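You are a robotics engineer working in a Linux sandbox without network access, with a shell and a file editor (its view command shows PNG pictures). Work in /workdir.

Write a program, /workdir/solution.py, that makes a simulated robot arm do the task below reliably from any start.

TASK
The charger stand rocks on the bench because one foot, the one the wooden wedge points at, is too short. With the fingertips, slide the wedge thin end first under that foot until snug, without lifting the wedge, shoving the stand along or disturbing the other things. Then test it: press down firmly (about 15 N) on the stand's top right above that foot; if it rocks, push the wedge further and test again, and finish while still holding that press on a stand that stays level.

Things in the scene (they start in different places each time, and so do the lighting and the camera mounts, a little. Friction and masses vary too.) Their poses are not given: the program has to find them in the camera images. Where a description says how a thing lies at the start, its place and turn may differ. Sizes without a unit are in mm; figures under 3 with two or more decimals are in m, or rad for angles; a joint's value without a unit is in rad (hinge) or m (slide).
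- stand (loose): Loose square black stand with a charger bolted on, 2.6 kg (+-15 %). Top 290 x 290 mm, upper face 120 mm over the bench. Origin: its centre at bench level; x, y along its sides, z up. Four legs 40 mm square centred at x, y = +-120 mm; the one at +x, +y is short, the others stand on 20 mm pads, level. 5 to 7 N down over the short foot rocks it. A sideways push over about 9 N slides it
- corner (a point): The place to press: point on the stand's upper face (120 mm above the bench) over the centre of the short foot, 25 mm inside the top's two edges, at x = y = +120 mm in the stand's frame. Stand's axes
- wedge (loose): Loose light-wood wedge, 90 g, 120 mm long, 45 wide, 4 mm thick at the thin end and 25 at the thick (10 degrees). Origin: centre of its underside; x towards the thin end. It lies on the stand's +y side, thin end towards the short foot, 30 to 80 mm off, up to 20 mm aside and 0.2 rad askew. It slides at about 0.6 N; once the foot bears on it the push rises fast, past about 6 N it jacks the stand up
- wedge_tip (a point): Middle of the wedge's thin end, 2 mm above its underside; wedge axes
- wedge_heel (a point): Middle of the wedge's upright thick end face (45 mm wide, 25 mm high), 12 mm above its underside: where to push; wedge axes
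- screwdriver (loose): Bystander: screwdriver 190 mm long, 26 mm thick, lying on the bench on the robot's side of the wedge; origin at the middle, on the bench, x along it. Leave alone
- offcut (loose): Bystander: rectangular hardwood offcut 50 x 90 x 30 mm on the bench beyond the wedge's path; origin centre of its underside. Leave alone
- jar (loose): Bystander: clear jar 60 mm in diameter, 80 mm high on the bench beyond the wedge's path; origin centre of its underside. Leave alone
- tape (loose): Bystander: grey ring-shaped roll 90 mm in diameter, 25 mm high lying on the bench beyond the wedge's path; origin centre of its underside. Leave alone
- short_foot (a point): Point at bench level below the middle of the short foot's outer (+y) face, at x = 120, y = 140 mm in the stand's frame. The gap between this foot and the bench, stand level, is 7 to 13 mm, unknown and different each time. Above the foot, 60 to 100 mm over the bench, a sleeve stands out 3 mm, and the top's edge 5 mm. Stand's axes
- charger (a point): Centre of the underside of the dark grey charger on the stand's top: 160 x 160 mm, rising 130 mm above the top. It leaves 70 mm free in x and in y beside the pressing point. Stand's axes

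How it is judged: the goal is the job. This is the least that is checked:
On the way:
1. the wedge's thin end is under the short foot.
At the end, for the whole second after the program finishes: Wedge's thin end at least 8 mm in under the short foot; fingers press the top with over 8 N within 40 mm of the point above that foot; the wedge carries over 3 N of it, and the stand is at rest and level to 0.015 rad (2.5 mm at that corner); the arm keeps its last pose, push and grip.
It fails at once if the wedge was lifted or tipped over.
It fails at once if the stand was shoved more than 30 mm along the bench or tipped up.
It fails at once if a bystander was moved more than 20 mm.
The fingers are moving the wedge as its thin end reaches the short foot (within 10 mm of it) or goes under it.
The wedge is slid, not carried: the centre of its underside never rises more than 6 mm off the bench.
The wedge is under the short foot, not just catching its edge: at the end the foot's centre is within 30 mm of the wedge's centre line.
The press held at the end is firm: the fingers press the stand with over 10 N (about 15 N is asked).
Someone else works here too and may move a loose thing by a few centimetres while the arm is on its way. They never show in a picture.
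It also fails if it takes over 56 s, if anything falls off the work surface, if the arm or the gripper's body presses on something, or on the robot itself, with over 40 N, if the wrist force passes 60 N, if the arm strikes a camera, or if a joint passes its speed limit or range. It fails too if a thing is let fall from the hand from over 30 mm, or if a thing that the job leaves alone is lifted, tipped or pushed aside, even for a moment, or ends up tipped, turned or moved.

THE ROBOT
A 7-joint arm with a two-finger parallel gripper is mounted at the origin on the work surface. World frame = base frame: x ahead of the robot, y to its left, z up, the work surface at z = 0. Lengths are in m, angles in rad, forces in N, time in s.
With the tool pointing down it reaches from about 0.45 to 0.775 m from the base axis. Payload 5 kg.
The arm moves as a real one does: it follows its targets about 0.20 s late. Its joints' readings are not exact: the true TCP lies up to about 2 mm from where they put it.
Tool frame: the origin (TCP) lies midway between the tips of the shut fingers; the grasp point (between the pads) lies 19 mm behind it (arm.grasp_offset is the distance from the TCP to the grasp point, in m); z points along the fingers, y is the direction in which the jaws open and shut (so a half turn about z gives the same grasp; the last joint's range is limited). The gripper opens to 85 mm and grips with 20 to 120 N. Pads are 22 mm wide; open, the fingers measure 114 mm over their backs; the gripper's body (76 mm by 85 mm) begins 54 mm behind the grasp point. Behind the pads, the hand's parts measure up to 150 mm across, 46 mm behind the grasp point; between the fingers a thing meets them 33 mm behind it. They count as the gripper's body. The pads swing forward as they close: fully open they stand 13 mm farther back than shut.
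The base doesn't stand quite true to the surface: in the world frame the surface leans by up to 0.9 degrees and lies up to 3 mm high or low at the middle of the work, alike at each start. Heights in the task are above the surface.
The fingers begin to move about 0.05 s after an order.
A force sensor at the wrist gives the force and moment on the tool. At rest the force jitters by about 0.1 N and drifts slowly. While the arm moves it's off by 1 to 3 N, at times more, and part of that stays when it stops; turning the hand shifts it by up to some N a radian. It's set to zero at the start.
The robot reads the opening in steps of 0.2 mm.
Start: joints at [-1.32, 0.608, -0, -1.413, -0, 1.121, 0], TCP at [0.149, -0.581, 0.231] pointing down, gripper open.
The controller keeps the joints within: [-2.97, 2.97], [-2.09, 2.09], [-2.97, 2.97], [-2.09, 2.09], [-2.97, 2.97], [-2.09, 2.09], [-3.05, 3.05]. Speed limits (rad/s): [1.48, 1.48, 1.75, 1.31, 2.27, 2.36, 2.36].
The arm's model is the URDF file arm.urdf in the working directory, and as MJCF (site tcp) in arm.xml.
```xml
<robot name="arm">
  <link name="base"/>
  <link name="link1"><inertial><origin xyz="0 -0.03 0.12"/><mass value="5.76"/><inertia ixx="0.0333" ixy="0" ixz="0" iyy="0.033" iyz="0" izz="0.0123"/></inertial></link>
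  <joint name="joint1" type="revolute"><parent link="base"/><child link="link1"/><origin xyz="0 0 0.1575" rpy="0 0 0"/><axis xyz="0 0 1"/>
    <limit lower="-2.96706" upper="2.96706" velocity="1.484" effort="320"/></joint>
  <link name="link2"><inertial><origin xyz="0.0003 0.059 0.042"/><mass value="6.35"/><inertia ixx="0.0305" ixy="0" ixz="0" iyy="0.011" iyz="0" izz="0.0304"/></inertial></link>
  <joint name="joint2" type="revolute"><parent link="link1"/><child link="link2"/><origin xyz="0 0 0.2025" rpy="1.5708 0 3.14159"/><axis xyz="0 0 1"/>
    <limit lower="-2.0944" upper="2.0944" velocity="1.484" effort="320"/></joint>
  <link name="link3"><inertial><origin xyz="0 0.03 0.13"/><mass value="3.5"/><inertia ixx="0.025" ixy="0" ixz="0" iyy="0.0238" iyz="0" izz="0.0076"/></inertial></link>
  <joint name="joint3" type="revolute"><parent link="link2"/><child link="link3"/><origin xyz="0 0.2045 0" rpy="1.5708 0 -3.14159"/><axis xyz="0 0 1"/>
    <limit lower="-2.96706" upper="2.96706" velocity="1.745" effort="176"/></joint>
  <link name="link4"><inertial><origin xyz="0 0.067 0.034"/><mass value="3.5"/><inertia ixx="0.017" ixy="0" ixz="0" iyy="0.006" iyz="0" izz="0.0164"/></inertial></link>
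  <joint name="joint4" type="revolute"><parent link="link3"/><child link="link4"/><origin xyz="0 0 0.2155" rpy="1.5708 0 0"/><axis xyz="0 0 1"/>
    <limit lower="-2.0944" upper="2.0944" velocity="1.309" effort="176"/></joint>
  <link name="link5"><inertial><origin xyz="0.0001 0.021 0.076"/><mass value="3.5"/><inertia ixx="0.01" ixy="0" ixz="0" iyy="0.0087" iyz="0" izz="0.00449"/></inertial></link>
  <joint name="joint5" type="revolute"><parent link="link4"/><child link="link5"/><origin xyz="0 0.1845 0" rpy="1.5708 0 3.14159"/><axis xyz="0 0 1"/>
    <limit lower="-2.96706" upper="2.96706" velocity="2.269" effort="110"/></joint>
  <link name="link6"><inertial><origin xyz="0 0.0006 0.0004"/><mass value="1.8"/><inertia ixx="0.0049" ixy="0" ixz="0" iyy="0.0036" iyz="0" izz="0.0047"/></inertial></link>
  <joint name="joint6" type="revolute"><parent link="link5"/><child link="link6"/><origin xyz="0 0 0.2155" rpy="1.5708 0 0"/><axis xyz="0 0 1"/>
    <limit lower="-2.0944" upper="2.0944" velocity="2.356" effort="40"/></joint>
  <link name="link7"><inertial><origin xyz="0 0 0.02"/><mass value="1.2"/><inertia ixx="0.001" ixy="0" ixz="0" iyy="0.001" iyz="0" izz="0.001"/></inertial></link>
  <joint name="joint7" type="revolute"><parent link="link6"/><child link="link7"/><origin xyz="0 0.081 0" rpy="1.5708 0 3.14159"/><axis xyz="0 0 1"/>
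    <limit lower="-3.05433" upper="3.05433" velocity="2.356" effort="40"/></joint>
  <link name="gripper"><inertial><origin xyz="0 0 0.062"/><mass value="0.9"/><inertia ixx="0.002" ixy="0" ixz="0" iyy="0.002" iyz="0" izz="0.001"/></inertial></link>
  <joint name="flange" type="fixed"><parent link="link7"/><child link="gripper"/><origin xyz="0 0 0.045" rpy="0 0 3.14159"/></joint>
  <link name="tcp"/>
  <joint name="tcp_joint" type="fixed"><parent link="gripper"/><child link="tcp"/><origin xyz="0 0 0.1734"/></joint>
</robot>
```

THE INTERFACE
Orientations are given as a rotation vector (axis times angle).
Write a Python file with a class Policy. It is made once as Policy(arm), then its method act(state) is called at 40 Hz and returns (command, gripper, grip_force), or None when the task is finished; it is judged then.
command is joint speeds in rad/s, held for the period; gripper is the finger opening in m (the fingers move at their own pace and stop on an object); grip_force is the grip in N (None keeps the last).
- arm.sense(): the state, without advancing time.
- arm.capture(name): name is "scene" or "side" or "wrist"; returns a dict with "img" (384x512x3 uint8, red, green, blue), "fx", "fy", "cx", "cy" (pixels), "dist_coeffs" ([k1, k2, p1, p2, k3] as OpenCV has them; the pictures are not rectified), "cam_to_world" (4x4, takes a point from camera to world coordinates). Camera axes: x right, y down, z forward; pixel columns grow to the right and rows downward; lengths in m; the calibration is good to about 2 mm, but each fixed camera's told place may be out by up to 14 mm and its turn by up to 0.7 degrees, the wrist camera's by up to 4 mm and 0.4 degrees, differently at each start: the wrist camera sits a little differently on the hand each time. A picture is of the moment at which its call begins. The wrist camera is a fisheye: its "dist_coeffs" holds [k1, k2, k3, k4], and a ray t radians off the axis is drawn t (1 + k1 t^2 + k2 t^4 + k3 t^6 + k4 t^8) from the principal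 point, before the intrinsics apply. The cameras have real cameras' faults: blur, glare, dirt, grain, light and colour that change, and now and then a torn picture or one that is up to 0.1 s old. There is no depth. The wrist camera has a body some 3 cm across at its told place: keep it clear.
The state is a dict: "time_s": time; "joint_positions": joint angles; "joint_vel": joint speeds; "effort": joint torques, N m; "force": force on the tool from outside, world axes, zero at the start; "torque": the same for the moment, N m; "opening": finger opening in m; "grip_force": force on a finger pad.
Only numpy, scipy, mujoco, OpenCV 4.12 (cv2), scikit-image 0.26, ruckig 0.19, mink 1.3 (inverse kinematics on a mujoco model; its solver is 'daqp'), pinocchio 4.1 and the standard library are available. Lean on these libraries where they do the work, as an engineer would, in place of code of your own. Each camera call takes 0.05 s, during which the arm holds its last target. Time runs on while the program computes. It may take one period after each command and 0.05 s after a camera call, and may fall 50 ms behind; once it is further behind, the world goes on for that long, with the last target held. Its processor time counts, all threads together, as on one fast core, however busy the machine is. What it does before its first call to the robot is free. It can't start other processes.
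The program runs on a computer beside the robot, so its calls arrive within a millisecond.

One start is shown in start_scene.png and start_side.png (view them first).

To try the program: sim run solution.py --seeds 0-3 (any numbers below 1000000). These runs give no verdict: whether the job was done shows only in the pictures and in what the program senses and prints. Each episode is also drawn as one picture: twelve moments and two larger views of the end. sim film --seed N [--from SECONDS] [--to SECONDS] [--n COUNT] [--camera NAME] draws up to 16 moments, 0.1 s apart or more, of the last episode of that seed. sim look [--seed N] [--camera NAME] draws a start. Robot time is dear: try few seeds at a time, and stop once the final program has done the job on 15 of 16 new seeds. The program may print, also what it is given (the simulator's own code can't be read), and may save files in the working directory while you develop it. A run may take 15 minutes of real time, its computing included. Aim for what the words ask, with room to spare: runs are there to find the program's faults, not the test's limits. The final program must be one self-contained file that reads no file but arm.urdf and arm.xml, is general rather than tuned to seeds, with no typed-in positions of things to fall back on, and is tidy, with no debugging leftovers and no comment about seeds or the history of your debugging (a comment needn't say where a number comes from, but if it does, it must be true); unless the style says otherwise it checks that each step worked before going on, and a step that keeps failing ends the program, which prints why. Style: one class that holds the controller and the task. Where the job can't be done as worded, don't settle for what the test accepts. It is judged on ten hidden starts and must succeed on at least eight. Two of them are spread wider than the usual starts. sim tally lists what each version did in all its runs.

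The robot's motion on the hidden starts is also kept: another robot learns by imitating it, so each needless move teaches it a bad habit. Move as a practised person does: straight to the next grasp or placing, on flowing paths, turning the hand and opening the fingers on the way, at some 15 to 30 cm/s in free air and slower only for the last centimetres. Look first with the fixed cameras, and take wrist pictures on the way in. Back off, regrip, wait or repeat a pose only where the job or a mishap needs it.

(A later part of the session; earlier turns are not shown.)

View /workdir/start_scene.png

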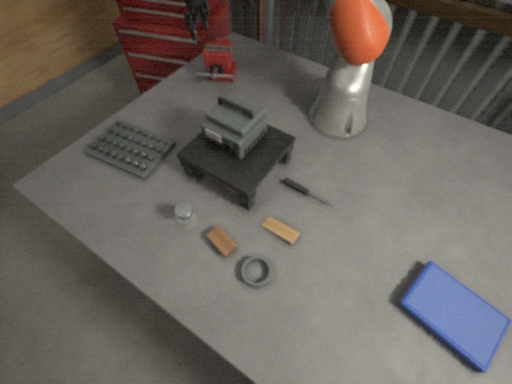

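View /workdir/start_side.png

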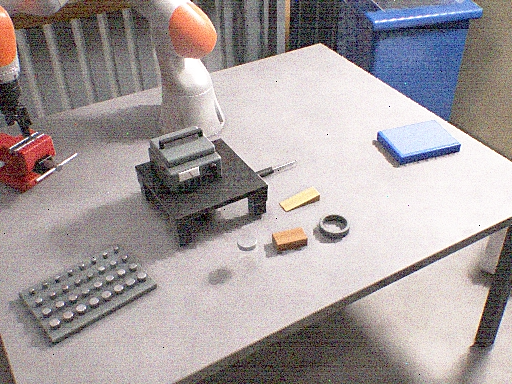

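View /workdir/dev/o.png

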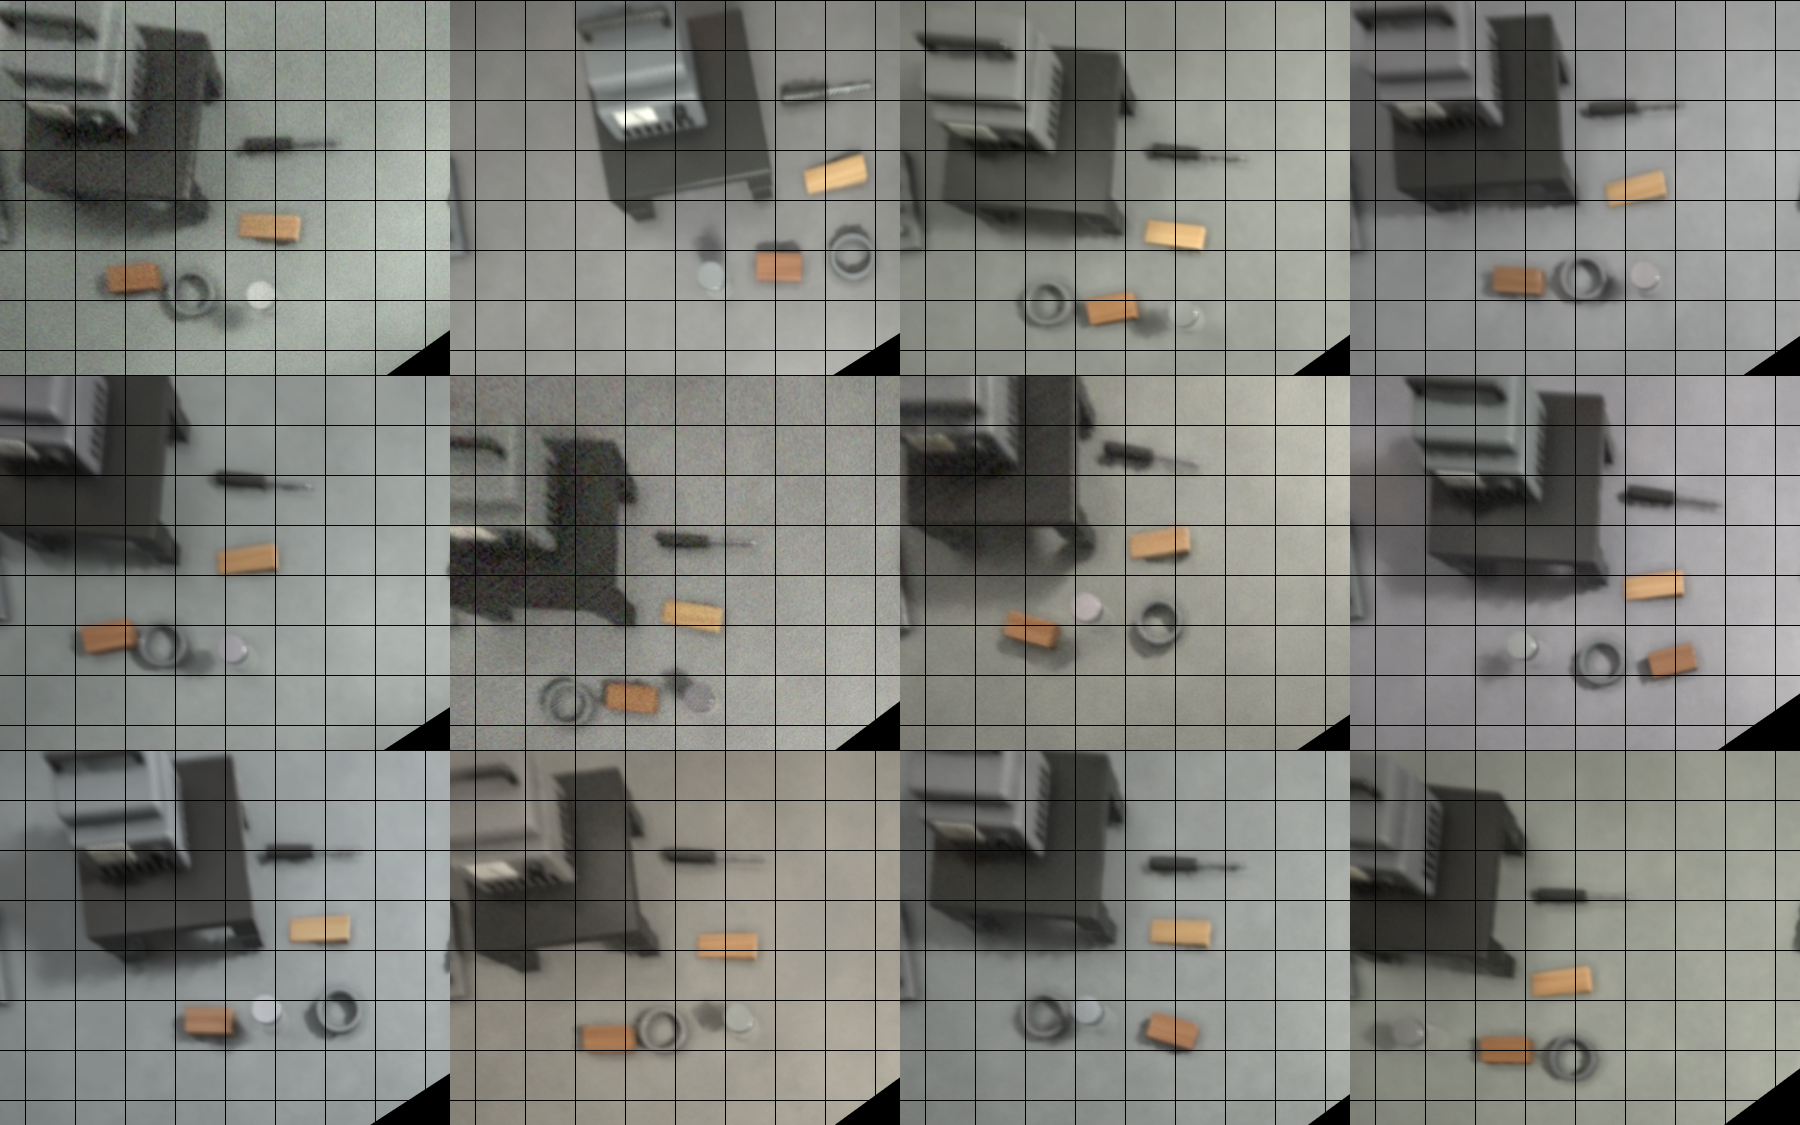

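```bash
mkdir -p /workdir/dev/d1; cd /workdir && cat > dev/p1.py <<'E'
import numpy as np, pickle, time, os, cv2, mujoco, mink
from scipy.spatial.transform import Rotation as Rot
DT=.025
def proj(c,P):
    T=c['cam_to_world'];Q=(P-T[:3,3])@T[:3,:3]
    x=Q[...,:2]/Q[...,2:];r2=(x**2).sum(-1,keepdims=True);x=x*(1+c['dist_coeffs'][0]*r2)
    return x*[c['fx'],c['fy']]+[c['cx'],c['cy']]
X,Y=np.meshgrid(np.arange(0.35,0.9,.003),np.arange(-.2,.45,.003),indexing='ij')
def wedge(c):
    im=cv2.GaussianBlur(cv2.remap(c['img'],proj(c,np.dstack([X,Y,X*0+.014])).astype('f4'),None,1).astype('f4'),(0,0),1)
    ch=(im[...,0]-im[...,2])/(im.sum(-1)+10); ch-=np.median(ch)
    n,l,st,ce=cv2.connectedComponentsWithStats((ch>.08).astype('u1'))
    i=min([i for i in range(1,n) if st[i,4]>250],key=lambda i:X[l==i].mean())
    P=np.c_[X[l==i],Y[l==i]]; d=np.linalg.eigh(np.cov(P.T))[1][:,1]; d*=-np.sign(d[1])
    return P.mean(0),np.arctan2(d[1],d[0])
class Policy:
    def __init__(s, arm):
        s.arm=arm; s.m=mujoco.MjModel.from_xml_path('arm.xml'); s.c=mink.Configuration(s.m)
        s.t=mink.FrameTask('tcp','site',1,.3); s.p=mink.PostureTask(s.m,[1e-4,1e-4,3e-3,1e-4,1e-4,1e-4,1e-4]); s.p.set_target(np.zeros(7))
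        s.g=s.run(); s.log=[]; s.pics=[]
    def act(s,st):
        s.st=st
        return next(s.g,None)
    def R(s,yaw,tilt):
        return Rot.from_euler('ZY',[yaw,-tilt]).as_matrix()@s.R0
    def step(s,x):
        s.t.set_target(mink.SE3.from_rotation_and_translation(mink.SO3.from_matrix(s.R(x[3],x[4])),x[:3]))
        v=mink.solve_ik(s.c,[s.t,s.p],DT,'daqp',1e-8); s.c.integrate_inplace(v,DT)
        s.log.append((s.st,s.c.q.copy(),x.copy())); s.x=x
        return v,.02,40
    def snap(s,n):
        st=s.arm.sense(); c=s.arm.capture(n); c['st']=st; c['name']=n; s.pics.append(c); return c
    def move(s,pts,T,every=0):
        from math import comb
        pts=np.array([s.x]+pts);n=len(pts)-1
        N=int(T/DT)
        for k in range(1,N+1):
            u=k/N;u=u*u*(3-2*u)
            if every and k%every==0: s.snap('wrist')
            yield s.step(sum(comb(n,i)*u**i*(1-u)**(n-i)*pts[i] for i in range(n+1)))
    def run(s):
        s.c.update(s.st['joint_positions'].copy()); T=s.c.get_transform_frame_to_world('tcp','site').as_matrix()
        s.R0=Rot.from_euler('Z',1.32).as_matrix()@T[:3,:3]; print(s.R0.round(3))
        s.x=np.r_[T[:3,3],-1.32,0]
        w,a=wedge(s.snap('scene')); s.snap('side'); print(w,a)
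        h=w-.1*np.array([np.cos(a),np.sin(a)])
        yield from s.move([np.r_[.3,-.5,.42,-1.4,0],np.r_[.55,-.15,.45,-1.4,.2],np.r_[h,.4,a,.45],np.r_[h,.2,a,.45]],4,20)
        yield from s.move([np.r_[h,.025,a,.45]],1.5,15)
        yield from s.move([s.x],.6,20)
        yield from s.move([np.r_[h+.09*np.array([np.cos(a),np.sin(a)]),.05,a,.45],np.r_[h+.11*np.array([np.cos(a),np.sin(a)]),.05,a,.45]][:0]+[np.r_[h,.05,a,.45]],.5)
        yield from s.move([np.r_[h+.11*np.array([np.cos(a),np.sin(a)]),.05,a,.45]],3,40)
        yield from s.move([s.x],.6,20)
        f='/workdir/dev/d1/%d_%d.pkl'%(time.time()*1000,os.getpid()); print(f)
        pickle.dump((s.log,s.pics),open(f,'wb'))
E
cat > dev/ren.sh <<'E'
# usage: ren.sh log dir
awk '/^seed/{s=$2; sub(":","",s)} /\.pkl/{print s,$NF}' $1 | while read s f; do mv $f $2/s$s.pkl; done
E
sim run dev/p1.py --seeds 0-2 | tee dev/log.txt; sh dev/ren.sh dev/log.txt dev/d1; ls pics
```

```text
seed 0: ran (12.4 s)
  peaks (forces smoothed over 0.04 s; joint_speed as a share of its limit): {'wrist_N': 3.11, 'joint_speed': 0.72}
  printed:
    [[ 1. -0. -0.]
     [-0. -1.  0.]
     [-0. -0. -1.]]
    [0.65518667 0.08951556] -1.6388663827550454
    /workdir/dev/d1/1799214452481_6356.pkl
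seed 1: ran (12.4 s)
  peaks (forces smoothed over 0.04 s; joint_speed as a share of its limit): {'wrist_N': 3.58, 'joint_speed': 0.91}
  printed:
    [[ 1.  0. -0.]
     [ 0. -1.  0.]
     [-0. -0. -1.]]
    [0.55028989 0.3222234 ] -1.2905686743628273
    /workdir/dev/d1/1799214452315_6357.pkl
seed 2: ran (12.4 s)
  peaks (forces smoothed over 0.04 s; joint_speed as a share of its limit): {'wrist_N': 3.15, 'joint_speed': 0.73}
  printed:
    [[ 1.  0. -0.]
     [ 0. -1.  0.]
     [-0. -0. -1.]]
    [0.67154338 0.10137443] -1.70219265990357
    /workdir/dev/d1/1799214452662_6358.pkl
seed 0 drawn, picture: /workdir/pics/film_17_0.png
seed 1 drawn, picture: /workdir/pics/film_17_1.png
seed 2 drawn, picture: /workdir/pics/film_17_2.png
3 run
film_17_0.png
film_17_1.png
film_17_2.png
look_1.png
look_2.png
look_3.png
```

```bash
cd /workdir && cat > dev/m1.py <<'E'
import pickle,numpy as np,cv2
rows=[]
for s in range(3):
    log,p=pickle.load(open(f'dev/d1/s{s}.pkl','rb')); p=[c for c in p if c['name']=='wrist']; print(len(p))
    ims=[p[i]['img'] for i in (5,6,7,8,9,11,14,16)]
    rows+=[np.hstack(ims[:4]),np.hstack(ims[4:])]
cv2.imwrite('dev/o.png',np.vstack(rows)[...,::-1])
np.set_printoptions(precision=3,suppress=True,linewidth=200)
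for st,q,x in log[::8]: print('%.3f'%st['time_s'],x[:3],(q-st['joint_positions']),st['force'],st['opening'])
print(np.diff([l[0]['time_s'] for l in log])[:45])
E
python dev/m1.py
```

View /workdir/dev/o.png

View /workdir/pics/film_17_0.png

```text
17
17
17
0.000 [ 0.149 -0.581  0.231] [ 0.001 -0.    -0.001  0.     0.001  0.    -0.   ] [0. 0. 0.] 0.085338
0.300 [ 0.154 -0.578  0.238] [ 0.01  -0.01  -0.     0.001  0.     0.011  0.012] [-0.406 -0.228 -0.514] 0.06633
0.500 [ 0.168 -0.569  0.254] [ 0.026 -0.026  0.     0.    -0.     0.025  0.032] [-0.425 -0.565 -0.665] 0.036233999999999995
0.750 [ 0.191 -0.553  0.277] [ 0.041 -0.039  0.    -0.006 -0.     0.03   0.05 ] [-0.442 -0.983 -0.837] 0.019998
0.950 [ 0.222 -0.527  0.303] [ 0.068 -0.059  0.    -0.018 -0.002  0.033  0.08 ] [-0.686 -0.777 -0.176] 0.019998
1.200 [ 0.26 -0.49  0.33] [ 0.077 -0.058  0.    -0.025 -0.005  0.021  0.09 ] [0.207 0.491 0.875] 0.019998
1.400 [ 0.305 -0.44   0.356] [ 0.126 -0.077  0.    -0.039 -0.014  0.018  0.147] [ 0.136 -2.53  -1.737] 0.019998
1.600 [ 0.355 -0.378  0.377] [ 0.171 -0.073  0.    -0.038 -0.028  0.013  0.199] [-0.124  0.178 -0.324] 0.019998
1.850 [ 0.407 -0.306  0.392] [ 0.186 -0.039  0.    -0.014 -0.042  0.012  0.22 ] [-0.648 -1.209 -0.459] 0.019998
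2.050 [ 0.46  -0.227  0.4  ] [ 0.232 -0.001  0.     0.018 -0.062  0.022  0.275] [ 0.034 -1.718  0.663] 0.019998
2.300 [ 0.511 -0.145  0.4  ] [ 0.181  0.045 -0.     0.053 -0.053  0.032  0.218] [3.682 2.72  0.469] 0.019998
2.500 [ 0.556 -0.065  0.393] [ 0.193  0.101  0.     0.109 -0.057  0.057  0.235] [-0.625 -1.31   0.616] 0.019998
2.700 [0.595 0.009 0.378] [ 0.163  0.138 -0.     0.152 -0.046  0.075  0.2  ] [-0.696 -0.477  0.184] 0.019998
2.950 [0.627 0.072 0.356] [ 0.102  0.135 -0.     0.154 -0.027  0.072  0.127] [-0.743 -0.942  1.14 ] 0.019998
3.150 [0.651 0.122 0.33 ] [ 0.082  0.15  -0.     0.174 -0.02   0.076  0.102] [ 0.6   -0.417  1.556] 0.019998
3.400 [0.667 0.158 0.3  ] [ 0.041  0.105 -0.     0.12  -0.009  0.046  0.053] [ 0.831  1.719 -0.088] 0.019998
3.600 [0.677 0.182 0.27 ] [ 0.031  0.102 -0.     0.106 -0.006  0.031  0.044] [-0.443 -0.08   1.283] 0.019998
3.800 [0.682 0.194 0.242] [ 0.018  0.074 -0.     0.06  -0.002  0.004  0.032] [0.088 1.04  1.491] 0.019998
4.050 [0.684 0.199 0.219] [ 0.006  0.035 -0.     0.011  0.    -0.016  0.019] [ 1.015 -0.568 -0.106] 0.019998
4.250 [0.685 0.2   0.204] [ 0.002  0.019 -0.    -0.007  0.001 -0.022  0.013] [0.005 0.204 0.428] 0.019998
4.500 [0.685 0.201 0.2  ] [ 0.     0.004 -0.    -0.004  0.    -0.007  0.003] [-0.791  0.493  0.576] 0.019998
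4.700 [0.685 0.201 0.189] [ 0.     0.008 -0.    -0.011  0.001 -0.017  0.007] [-0.354 -0.466  1.465] 0.019998
4.950 [0.685 0.201 0.166] [ 0.     0.016 -0.    -0.017  0.001 -0.031  0.012] [-0.478 -0.239 -0.444] 0.019998
5.150 [0.685 0.201 0.134] [ 0.     0.031 -0.    -0.02   0.    -0.047  0.019] [-0.872 -0.824  0.801] 0.019998
5.400 [0.685 0.201 0.099] [ 0.     0.035 -0.    -0.008 -0.001 -0.041  0.016] [-0.835  0.798 -0.009] 0.019998
5.600 [0.685 0.201 0.067] [ 0.     0.045 -0.     0.001 -0.001 -0.041  0.016] [-0.639  0.89   1.204] 0.019998
5.850 [0.685 0.201 0.04 ] [ 0.     0.035 -0.     0.008 -0.001 -0.026  0.01 ] [-0.744 -0.848  0.506] 0.019998
6.050 [0.685 0.201 0.026] [ 0.     0.026 -0.     0.009 -0.001 -0.016  0.006] [-1.142  0.106  0.983] 0.019998
6.300 [0.685 0.201 0.025] [ 0.     0.004 -0.     0.002 -0.    -0.003  0.001] [ 0.158 -0.414 -0.065] 0.019998
6.500 [0.685 0.201 0.025] [ 0.     0.001  0.     0.    -0.    -0.     0.   ] [-0.382 -0.442  0.3  ] 0.019998
6.750 [0.685 0.201 0.025] [ 0.  0.  0.  0.  0. -0.  0.] [-0.298 -0.269  0.458] 0.019998
6.950 [0.685 0.201 0.03 ] [ 0.    -0.008 -0.    -0.003  0.     0.005 -0.002] [-0.27  -0.257  0.132] 0.019998
7.150 [0.685 0.201 0.045] [ 0.    -0.021 -0.    -0.007  0.001  0.013 -0.005] [ 0.293 -0.196  0.39 ] 0.019998
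7.350 [0.685 0.2   0.05 ] [-0.    -0.011  0.    -0.004  0.     0.007 -0.003] [-0.936  0.031  0.617] 0.019998
7.550 [0.684 0.198 0.05 ] [-0.002 -0.005 -0.    -0.008 -0.001 -0.003 -0.001] [-0.21  -0.115  0.65 ] 0.019998
7.750 [0.684 0.194 0.05 ] [-0.005 -0.009 -0.    -0.018 -0.002 -0.01  -0.001] [-0.38  -0.032  0.008] 0.019998
7.950 [0.683 0.187 0.05 ] [-0.007 -0.012 -0.    -0.026 -0.003 -0.015 -0.001] [-0.64  -0.17   0.384] 0.019998
8.150 [0.682 0.179 0.05 ] [-0.01  -0.015 -0.    -0.031 -0.004 -0.019 -0.002] [-0.165 -0.306  0.758] 0.019998
8.400 [0.681 0.17  0.05 ] [-0.009 -0.013 -0.    -0.028 -0.003 -0.017 -0.002] [ 0.028 -0.383  0.442] 0.019998
8.600 [0.679 0.159 0.05 ] [-0.012 -0.016 -0.    -0.035 -0.005 -0.021 -0.003] [ 0.072 -0.039 -0.091] 0.019998
8.800 [0.678 0.149 0.05 ] [-0.013 -0.017 -0.    -0.036 -0.005 -0.022 -0.004] [-0.152 -0.238  0.727] 0.019998
9.000 [0.676 0.138 0.05 ] [-0.014 -0.016 -0.    -0.035 -0.005 -0.022 -0.004] [-0.95   0.026  0.59 ] 0.019998
9.200 [0.675 0.127 0.05 ] [-0.014 -0.015 -0.    -0.032 -0.006 -0.02  -0.005] [ 0.118  0.139 -0.322] 0.019998
9.450 [0.674 0.117 0.05 ] [-0.01  -0.011  0.    -0.023 -0.004 -0.015 -0.004] [-0.116 -0.435  0.629] 0.019998
9.650 [0.672 0.108 0.05 ] [-0.012 -0.011 -0.    -0.023 -0.005 -0.015 -0.004] [ 0.184 -0.537  0.73 ] 0.019998
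9.850 [0.672 0.101 0.05 ] [-0.01  -0.009 -0.    -0.02  -0.004 -0.013 -0.004] [-0.268  0.02   0.412] 0.019998
10.050 [0.671 0.096 0.05 ] [-0.008 -0.007 -0.    -0.015 -0.003 -0.01  -0.003] [-0.261 -0.108  0.981] 0.019998
10.250 [0.67  0.092 0.05 ] [-0.005 -0.004  0.    -0.009 -0.002 -0.006 -0.002] [-0.318 -0.767  0.422] 0.019998
10.500 [0.67  0.091 0.05 ] [-0.001 -0.001  0.    -0.002 -0.    -0.001 -0.   ] [-0.423 -0.19   0.507] 0.019998
10.700 [0.67  0.091 0.05 ] [-0. -0.  0. -0. -0. -0. -0.] [-0.136  0.038  0.346] 0.019998
10.900 [0.67  0.091 0.05 ] [-0. -0.  0. -0. -0. -0. -0.] [-0.236 -0.098  0.487] 0.019998
[0.125 0.025 0.025 0.025 0.025 0.025 0.025 0.025 0.025 0.025 0.025 0.025 0.025 0.025 0.025 0.025 0.025 0.025 0.025 0.075 0.025 0.025 0.025 0.025 0.025 0.025 0.025 0.025 0.025 0.025 0.025 0.025 0.025
 0.025 0.025 0.025 0.025 0.025 0.025 0.075 0.025 0.025 0.025 0.025 0.025]
```

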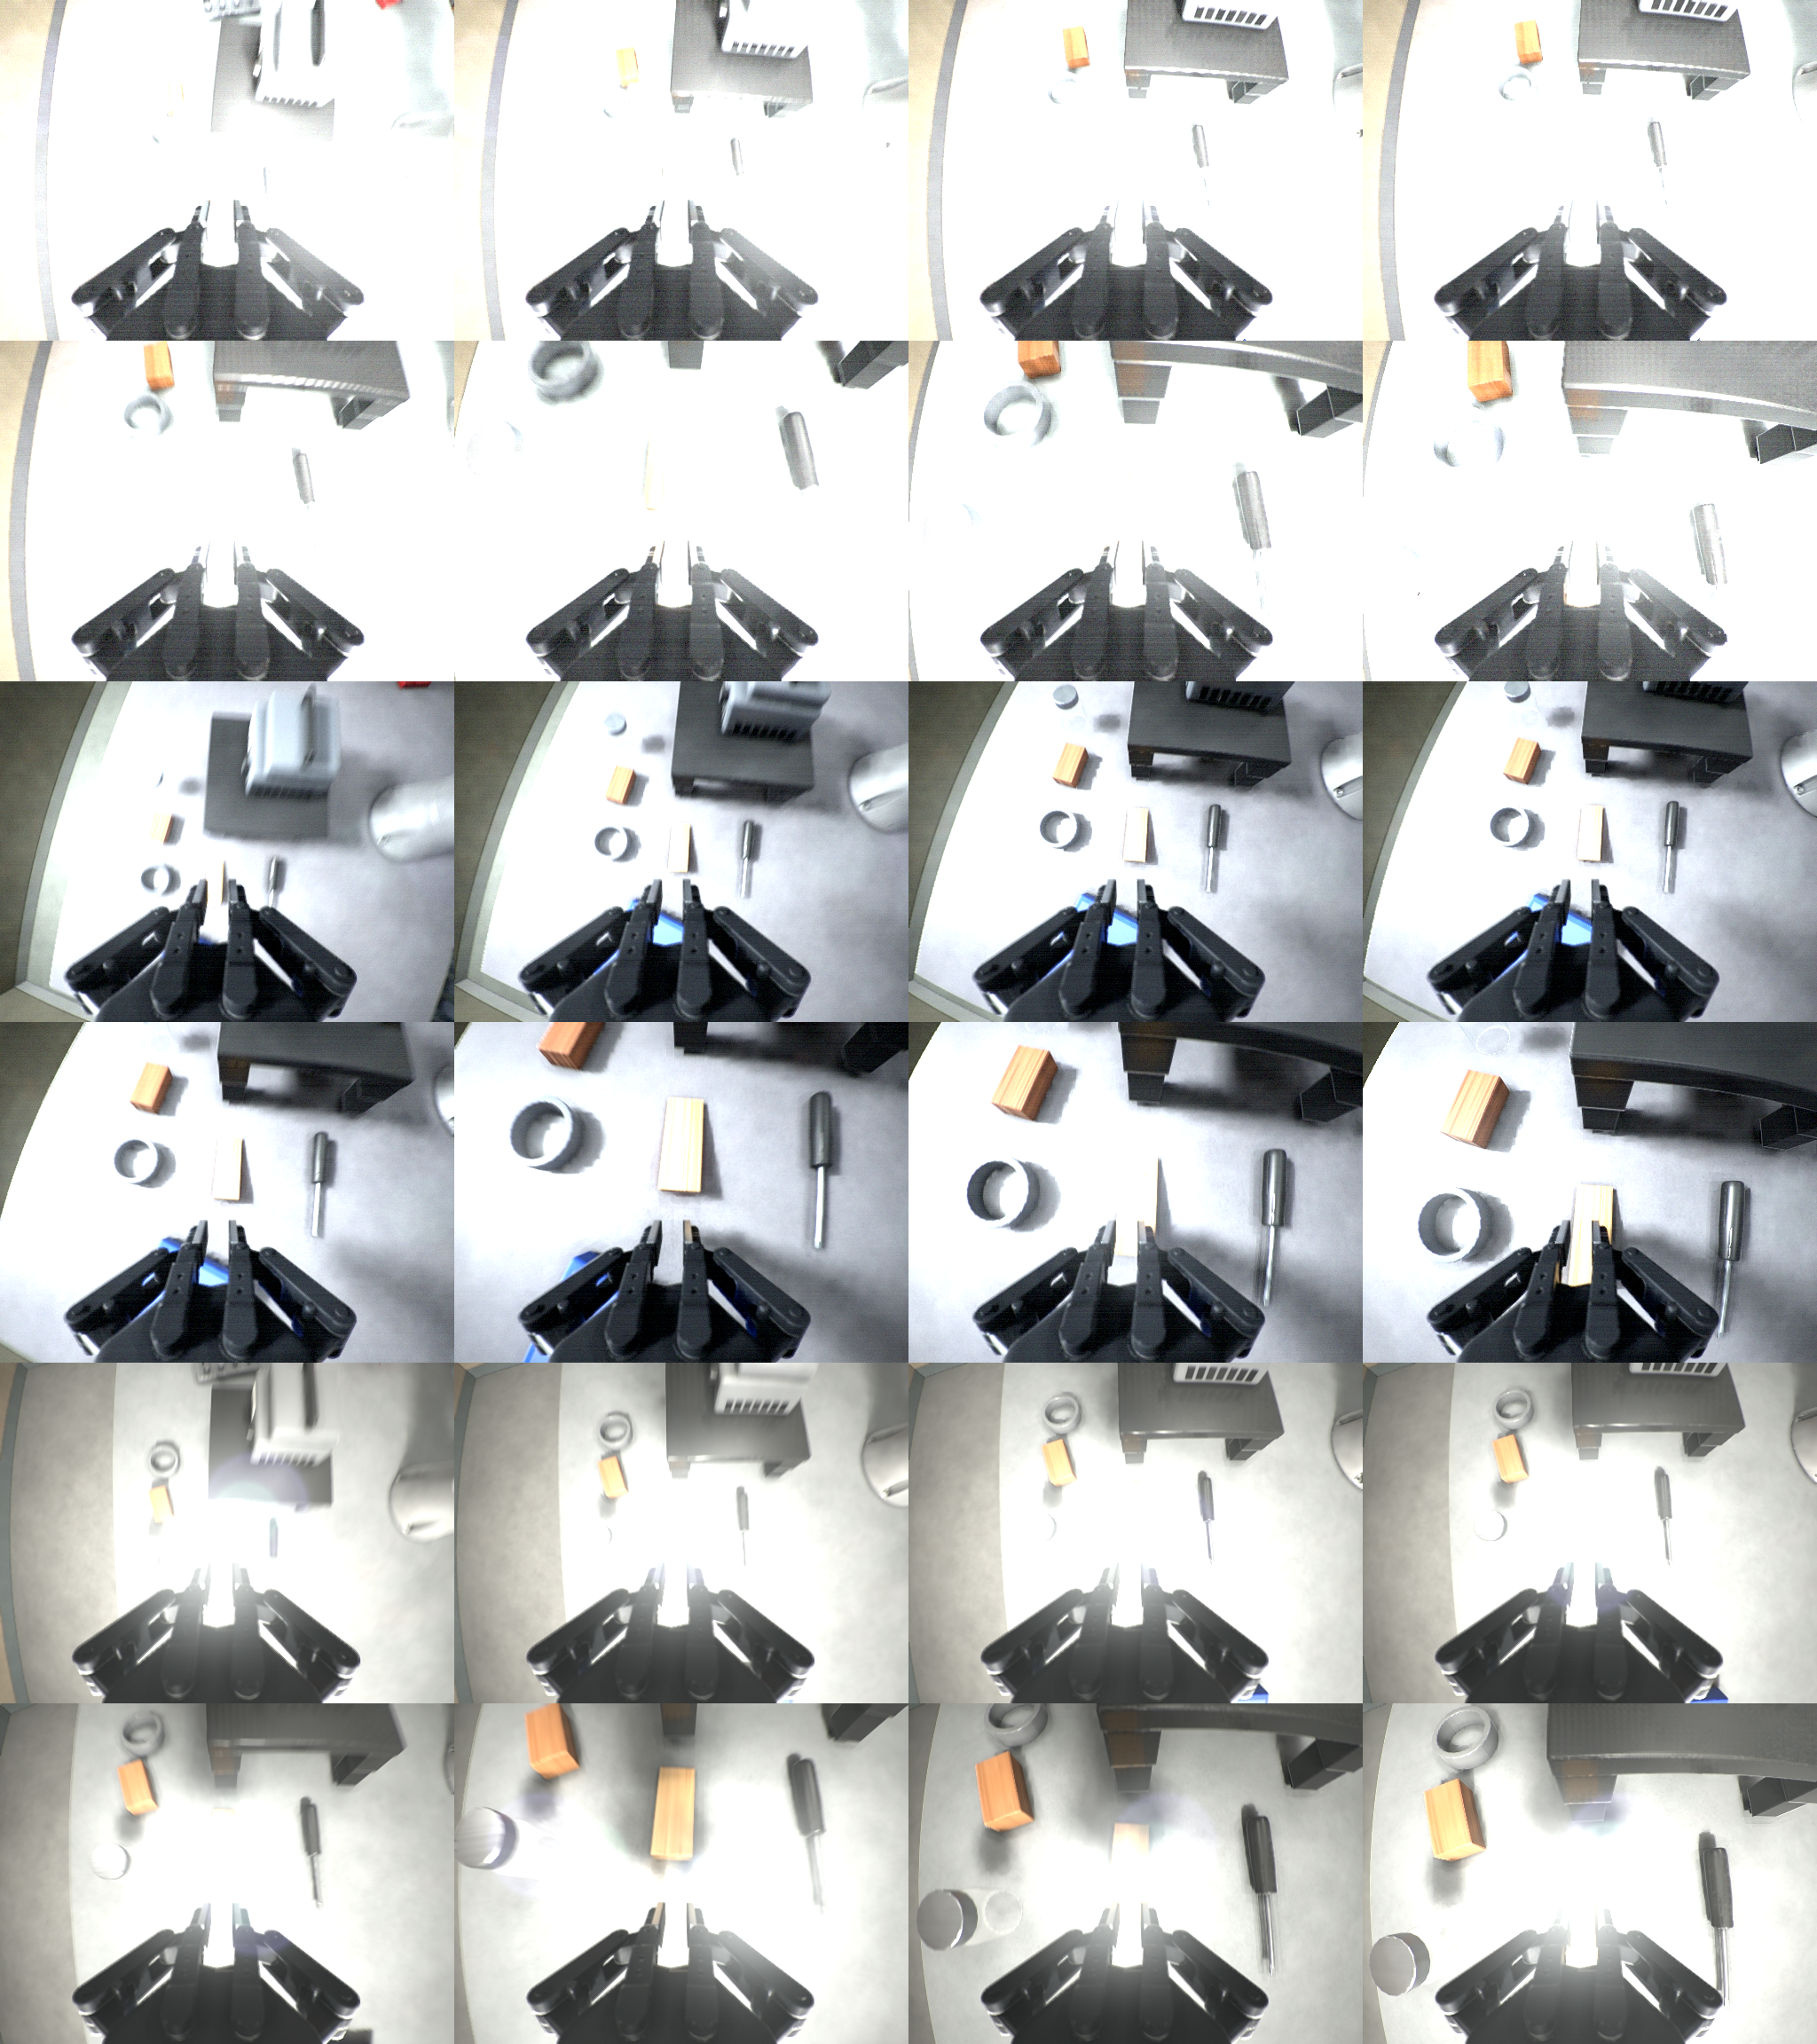

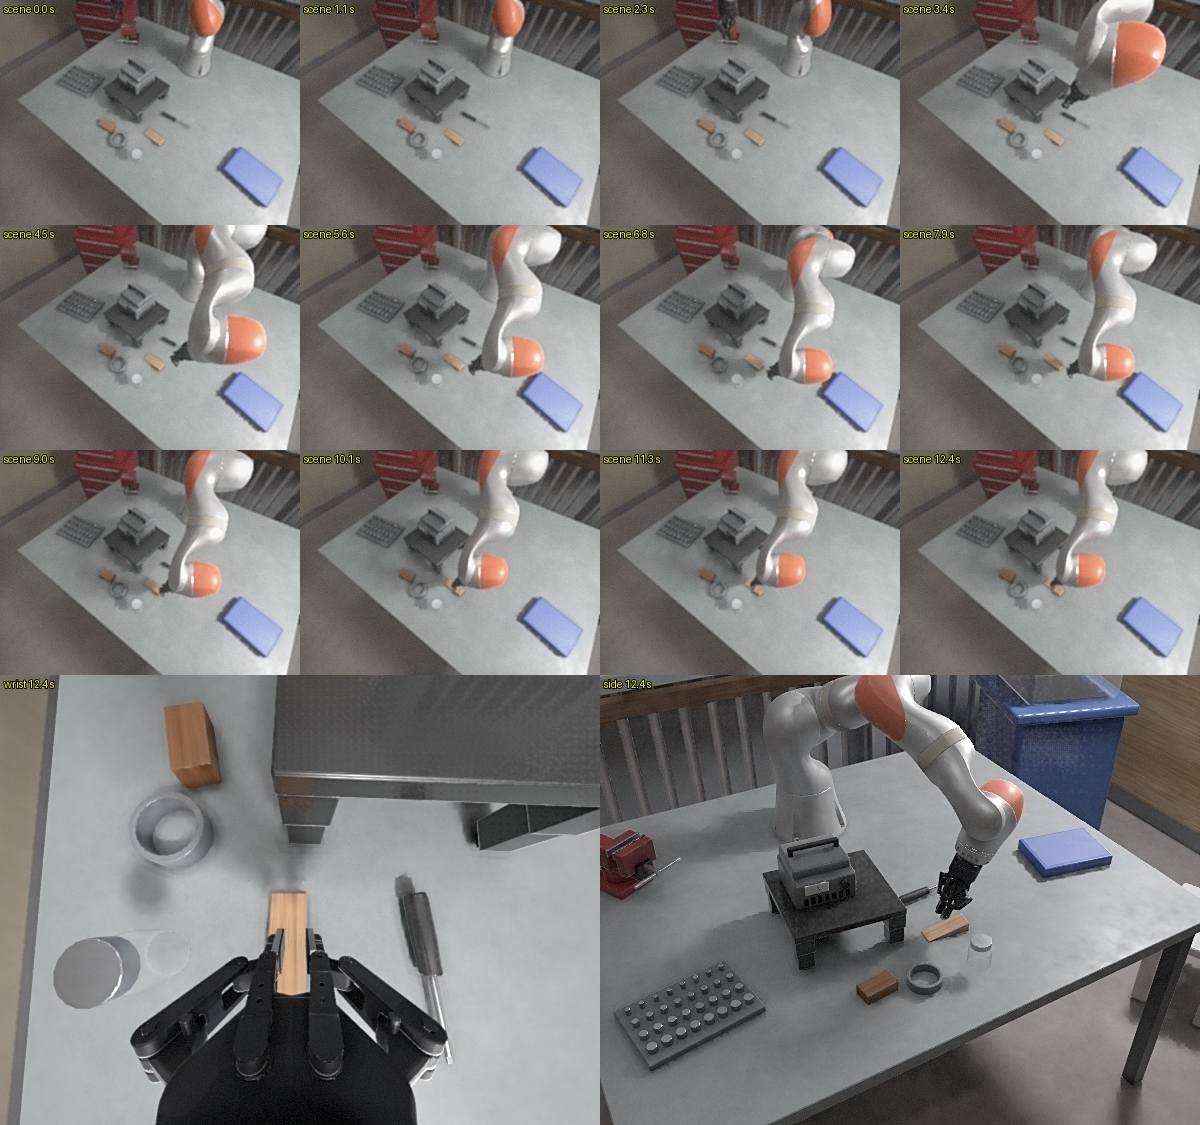

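```bash
cd /workdir && cat > dev/m2.py <<'E'
import pickle,numpy as np,cv2
np.set_printoptions(precision=3,suppress=True,linewidth=200)
log,p=pickle.load(open(f'dev/d1/s1.pkl','rb'))
for i in range(70,110): st,q,x=log[i]; print('%.3f'%st['time_s'],'%.3f %.3f'%((q[0]-log[i-1][1][0])/.025,st['joint_vel'][0]),st['force'])
p=[c for c in p if c['name']=='wrist']
a=cv2.resize((255*(p[14]['img'][:200,150:]/255.)**.5).astype('u1'),None,fx=3,fy=3,interpolation=2)
c=pickle.load(open(f'dev/d0/s8.pkl','rb'))[1]
b=cv2.resize((255*(c['img'][100:270,110:400]/255.)**.6).astype('u1'),(a.shape[1],640),interpolation=2)
cv2.imwrite('dev/o.png',np.vstack([a,b])[...,::-1])
E
python dev/m2.py
```

View /workdir/dev/o.png

```text
2.000 1.355 1.068 [-0.47  -0.615 -0.103]
2.025 1.372 1.110 [-0.913 -0.934  0.141]
2.050 1.386 1.149 [-0.647 -0.373  1.26 ]
2.075 1.397 1.186 [ 0.954 -0.107  0.841]
2.100 1.404 1.218 [-0.237 -0.12   0.586]
2.125 1.408 1.245 [-0.857  1.619  1.088]
2.150 1.409 1.273 [0.366 1.73  0.425]
2.175 1.406 1.298 [2.184 1.828 0.581]
2.200 1.399 1.317 [ 1.207  1.352 -0.682]
2.225 1.389 1.333 [2.622 1.076 0.506]
2.300 1.376 1.247 [3.362 4.942 1.363]
2.325 1.360 1.116 [2.216 5.113 1.662]
2.350 1.340 1.055 [0.236 2.551 1.887]
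2.375 1.318 1.050 [-0.374  0.634  2.218]
2.400 1.293 1.073 [-0.158 -1.696  2.725]
2.425 1.267 1.105 [-0.931 -1.683  1.233]
2.450 1.238 1.141 [-0.819 -2.252  1.756]
2.475 1.208 1.169 [-0.441 -0.817  0.755]
2.500 1.176 1.191 [0.724 0.542 1.591]
2.525 1.143 1.206 [-0.973  1.219  2.917]
2.550 1.109 1.212 [-0.314  0.633  0.178]
2.575 1.075 1.213 [0.228 1.873 0.743]
2.600 1.040 1.206 [-0.803  1.509  2.317]
2.625 1.006 1.196 [0.353 1.311 3.019]
2.650 0.971 1.180 [0.669 1.263 2.697]
2.675 0.936 1.162 [0.75  0.619 3.29 ]
2.700 0.901 1.139 [ 0.309 -0.581  2.757]
2.725 0.867 1.113 [ 0.687 -0.653  2.765]
2.750 0.834 1.088 [-0.235  0.776  3.695]
2.775 0.801 1.060 [-0.503  1.366  3.314]
2.850 0.769 0.904 [1.76  5.003 0.908]
2.875 0.737 0.793 [0.149 6.795 0.074]
2.900 0.706 0.729 [-0.793  3.503  1.25 ]
2.925 0.676 0.698 [-1.151  1.207  2.033]
2.950 0.647 0.689 [-2.05   0.139  1.936]
2.975 0.618 0.687 [-1.92   0.634  1.373]
3.000 0.590 0.683 [-1.517  0.175  1.54 ]
3.025 0.563 0.679 [-0.092 -0.177  1.659]
3.050 0.537 0.671 [-0.55  -0.592  0.656]
3.075 0.512 0.662 [-0.304  0.653  0.929]
```

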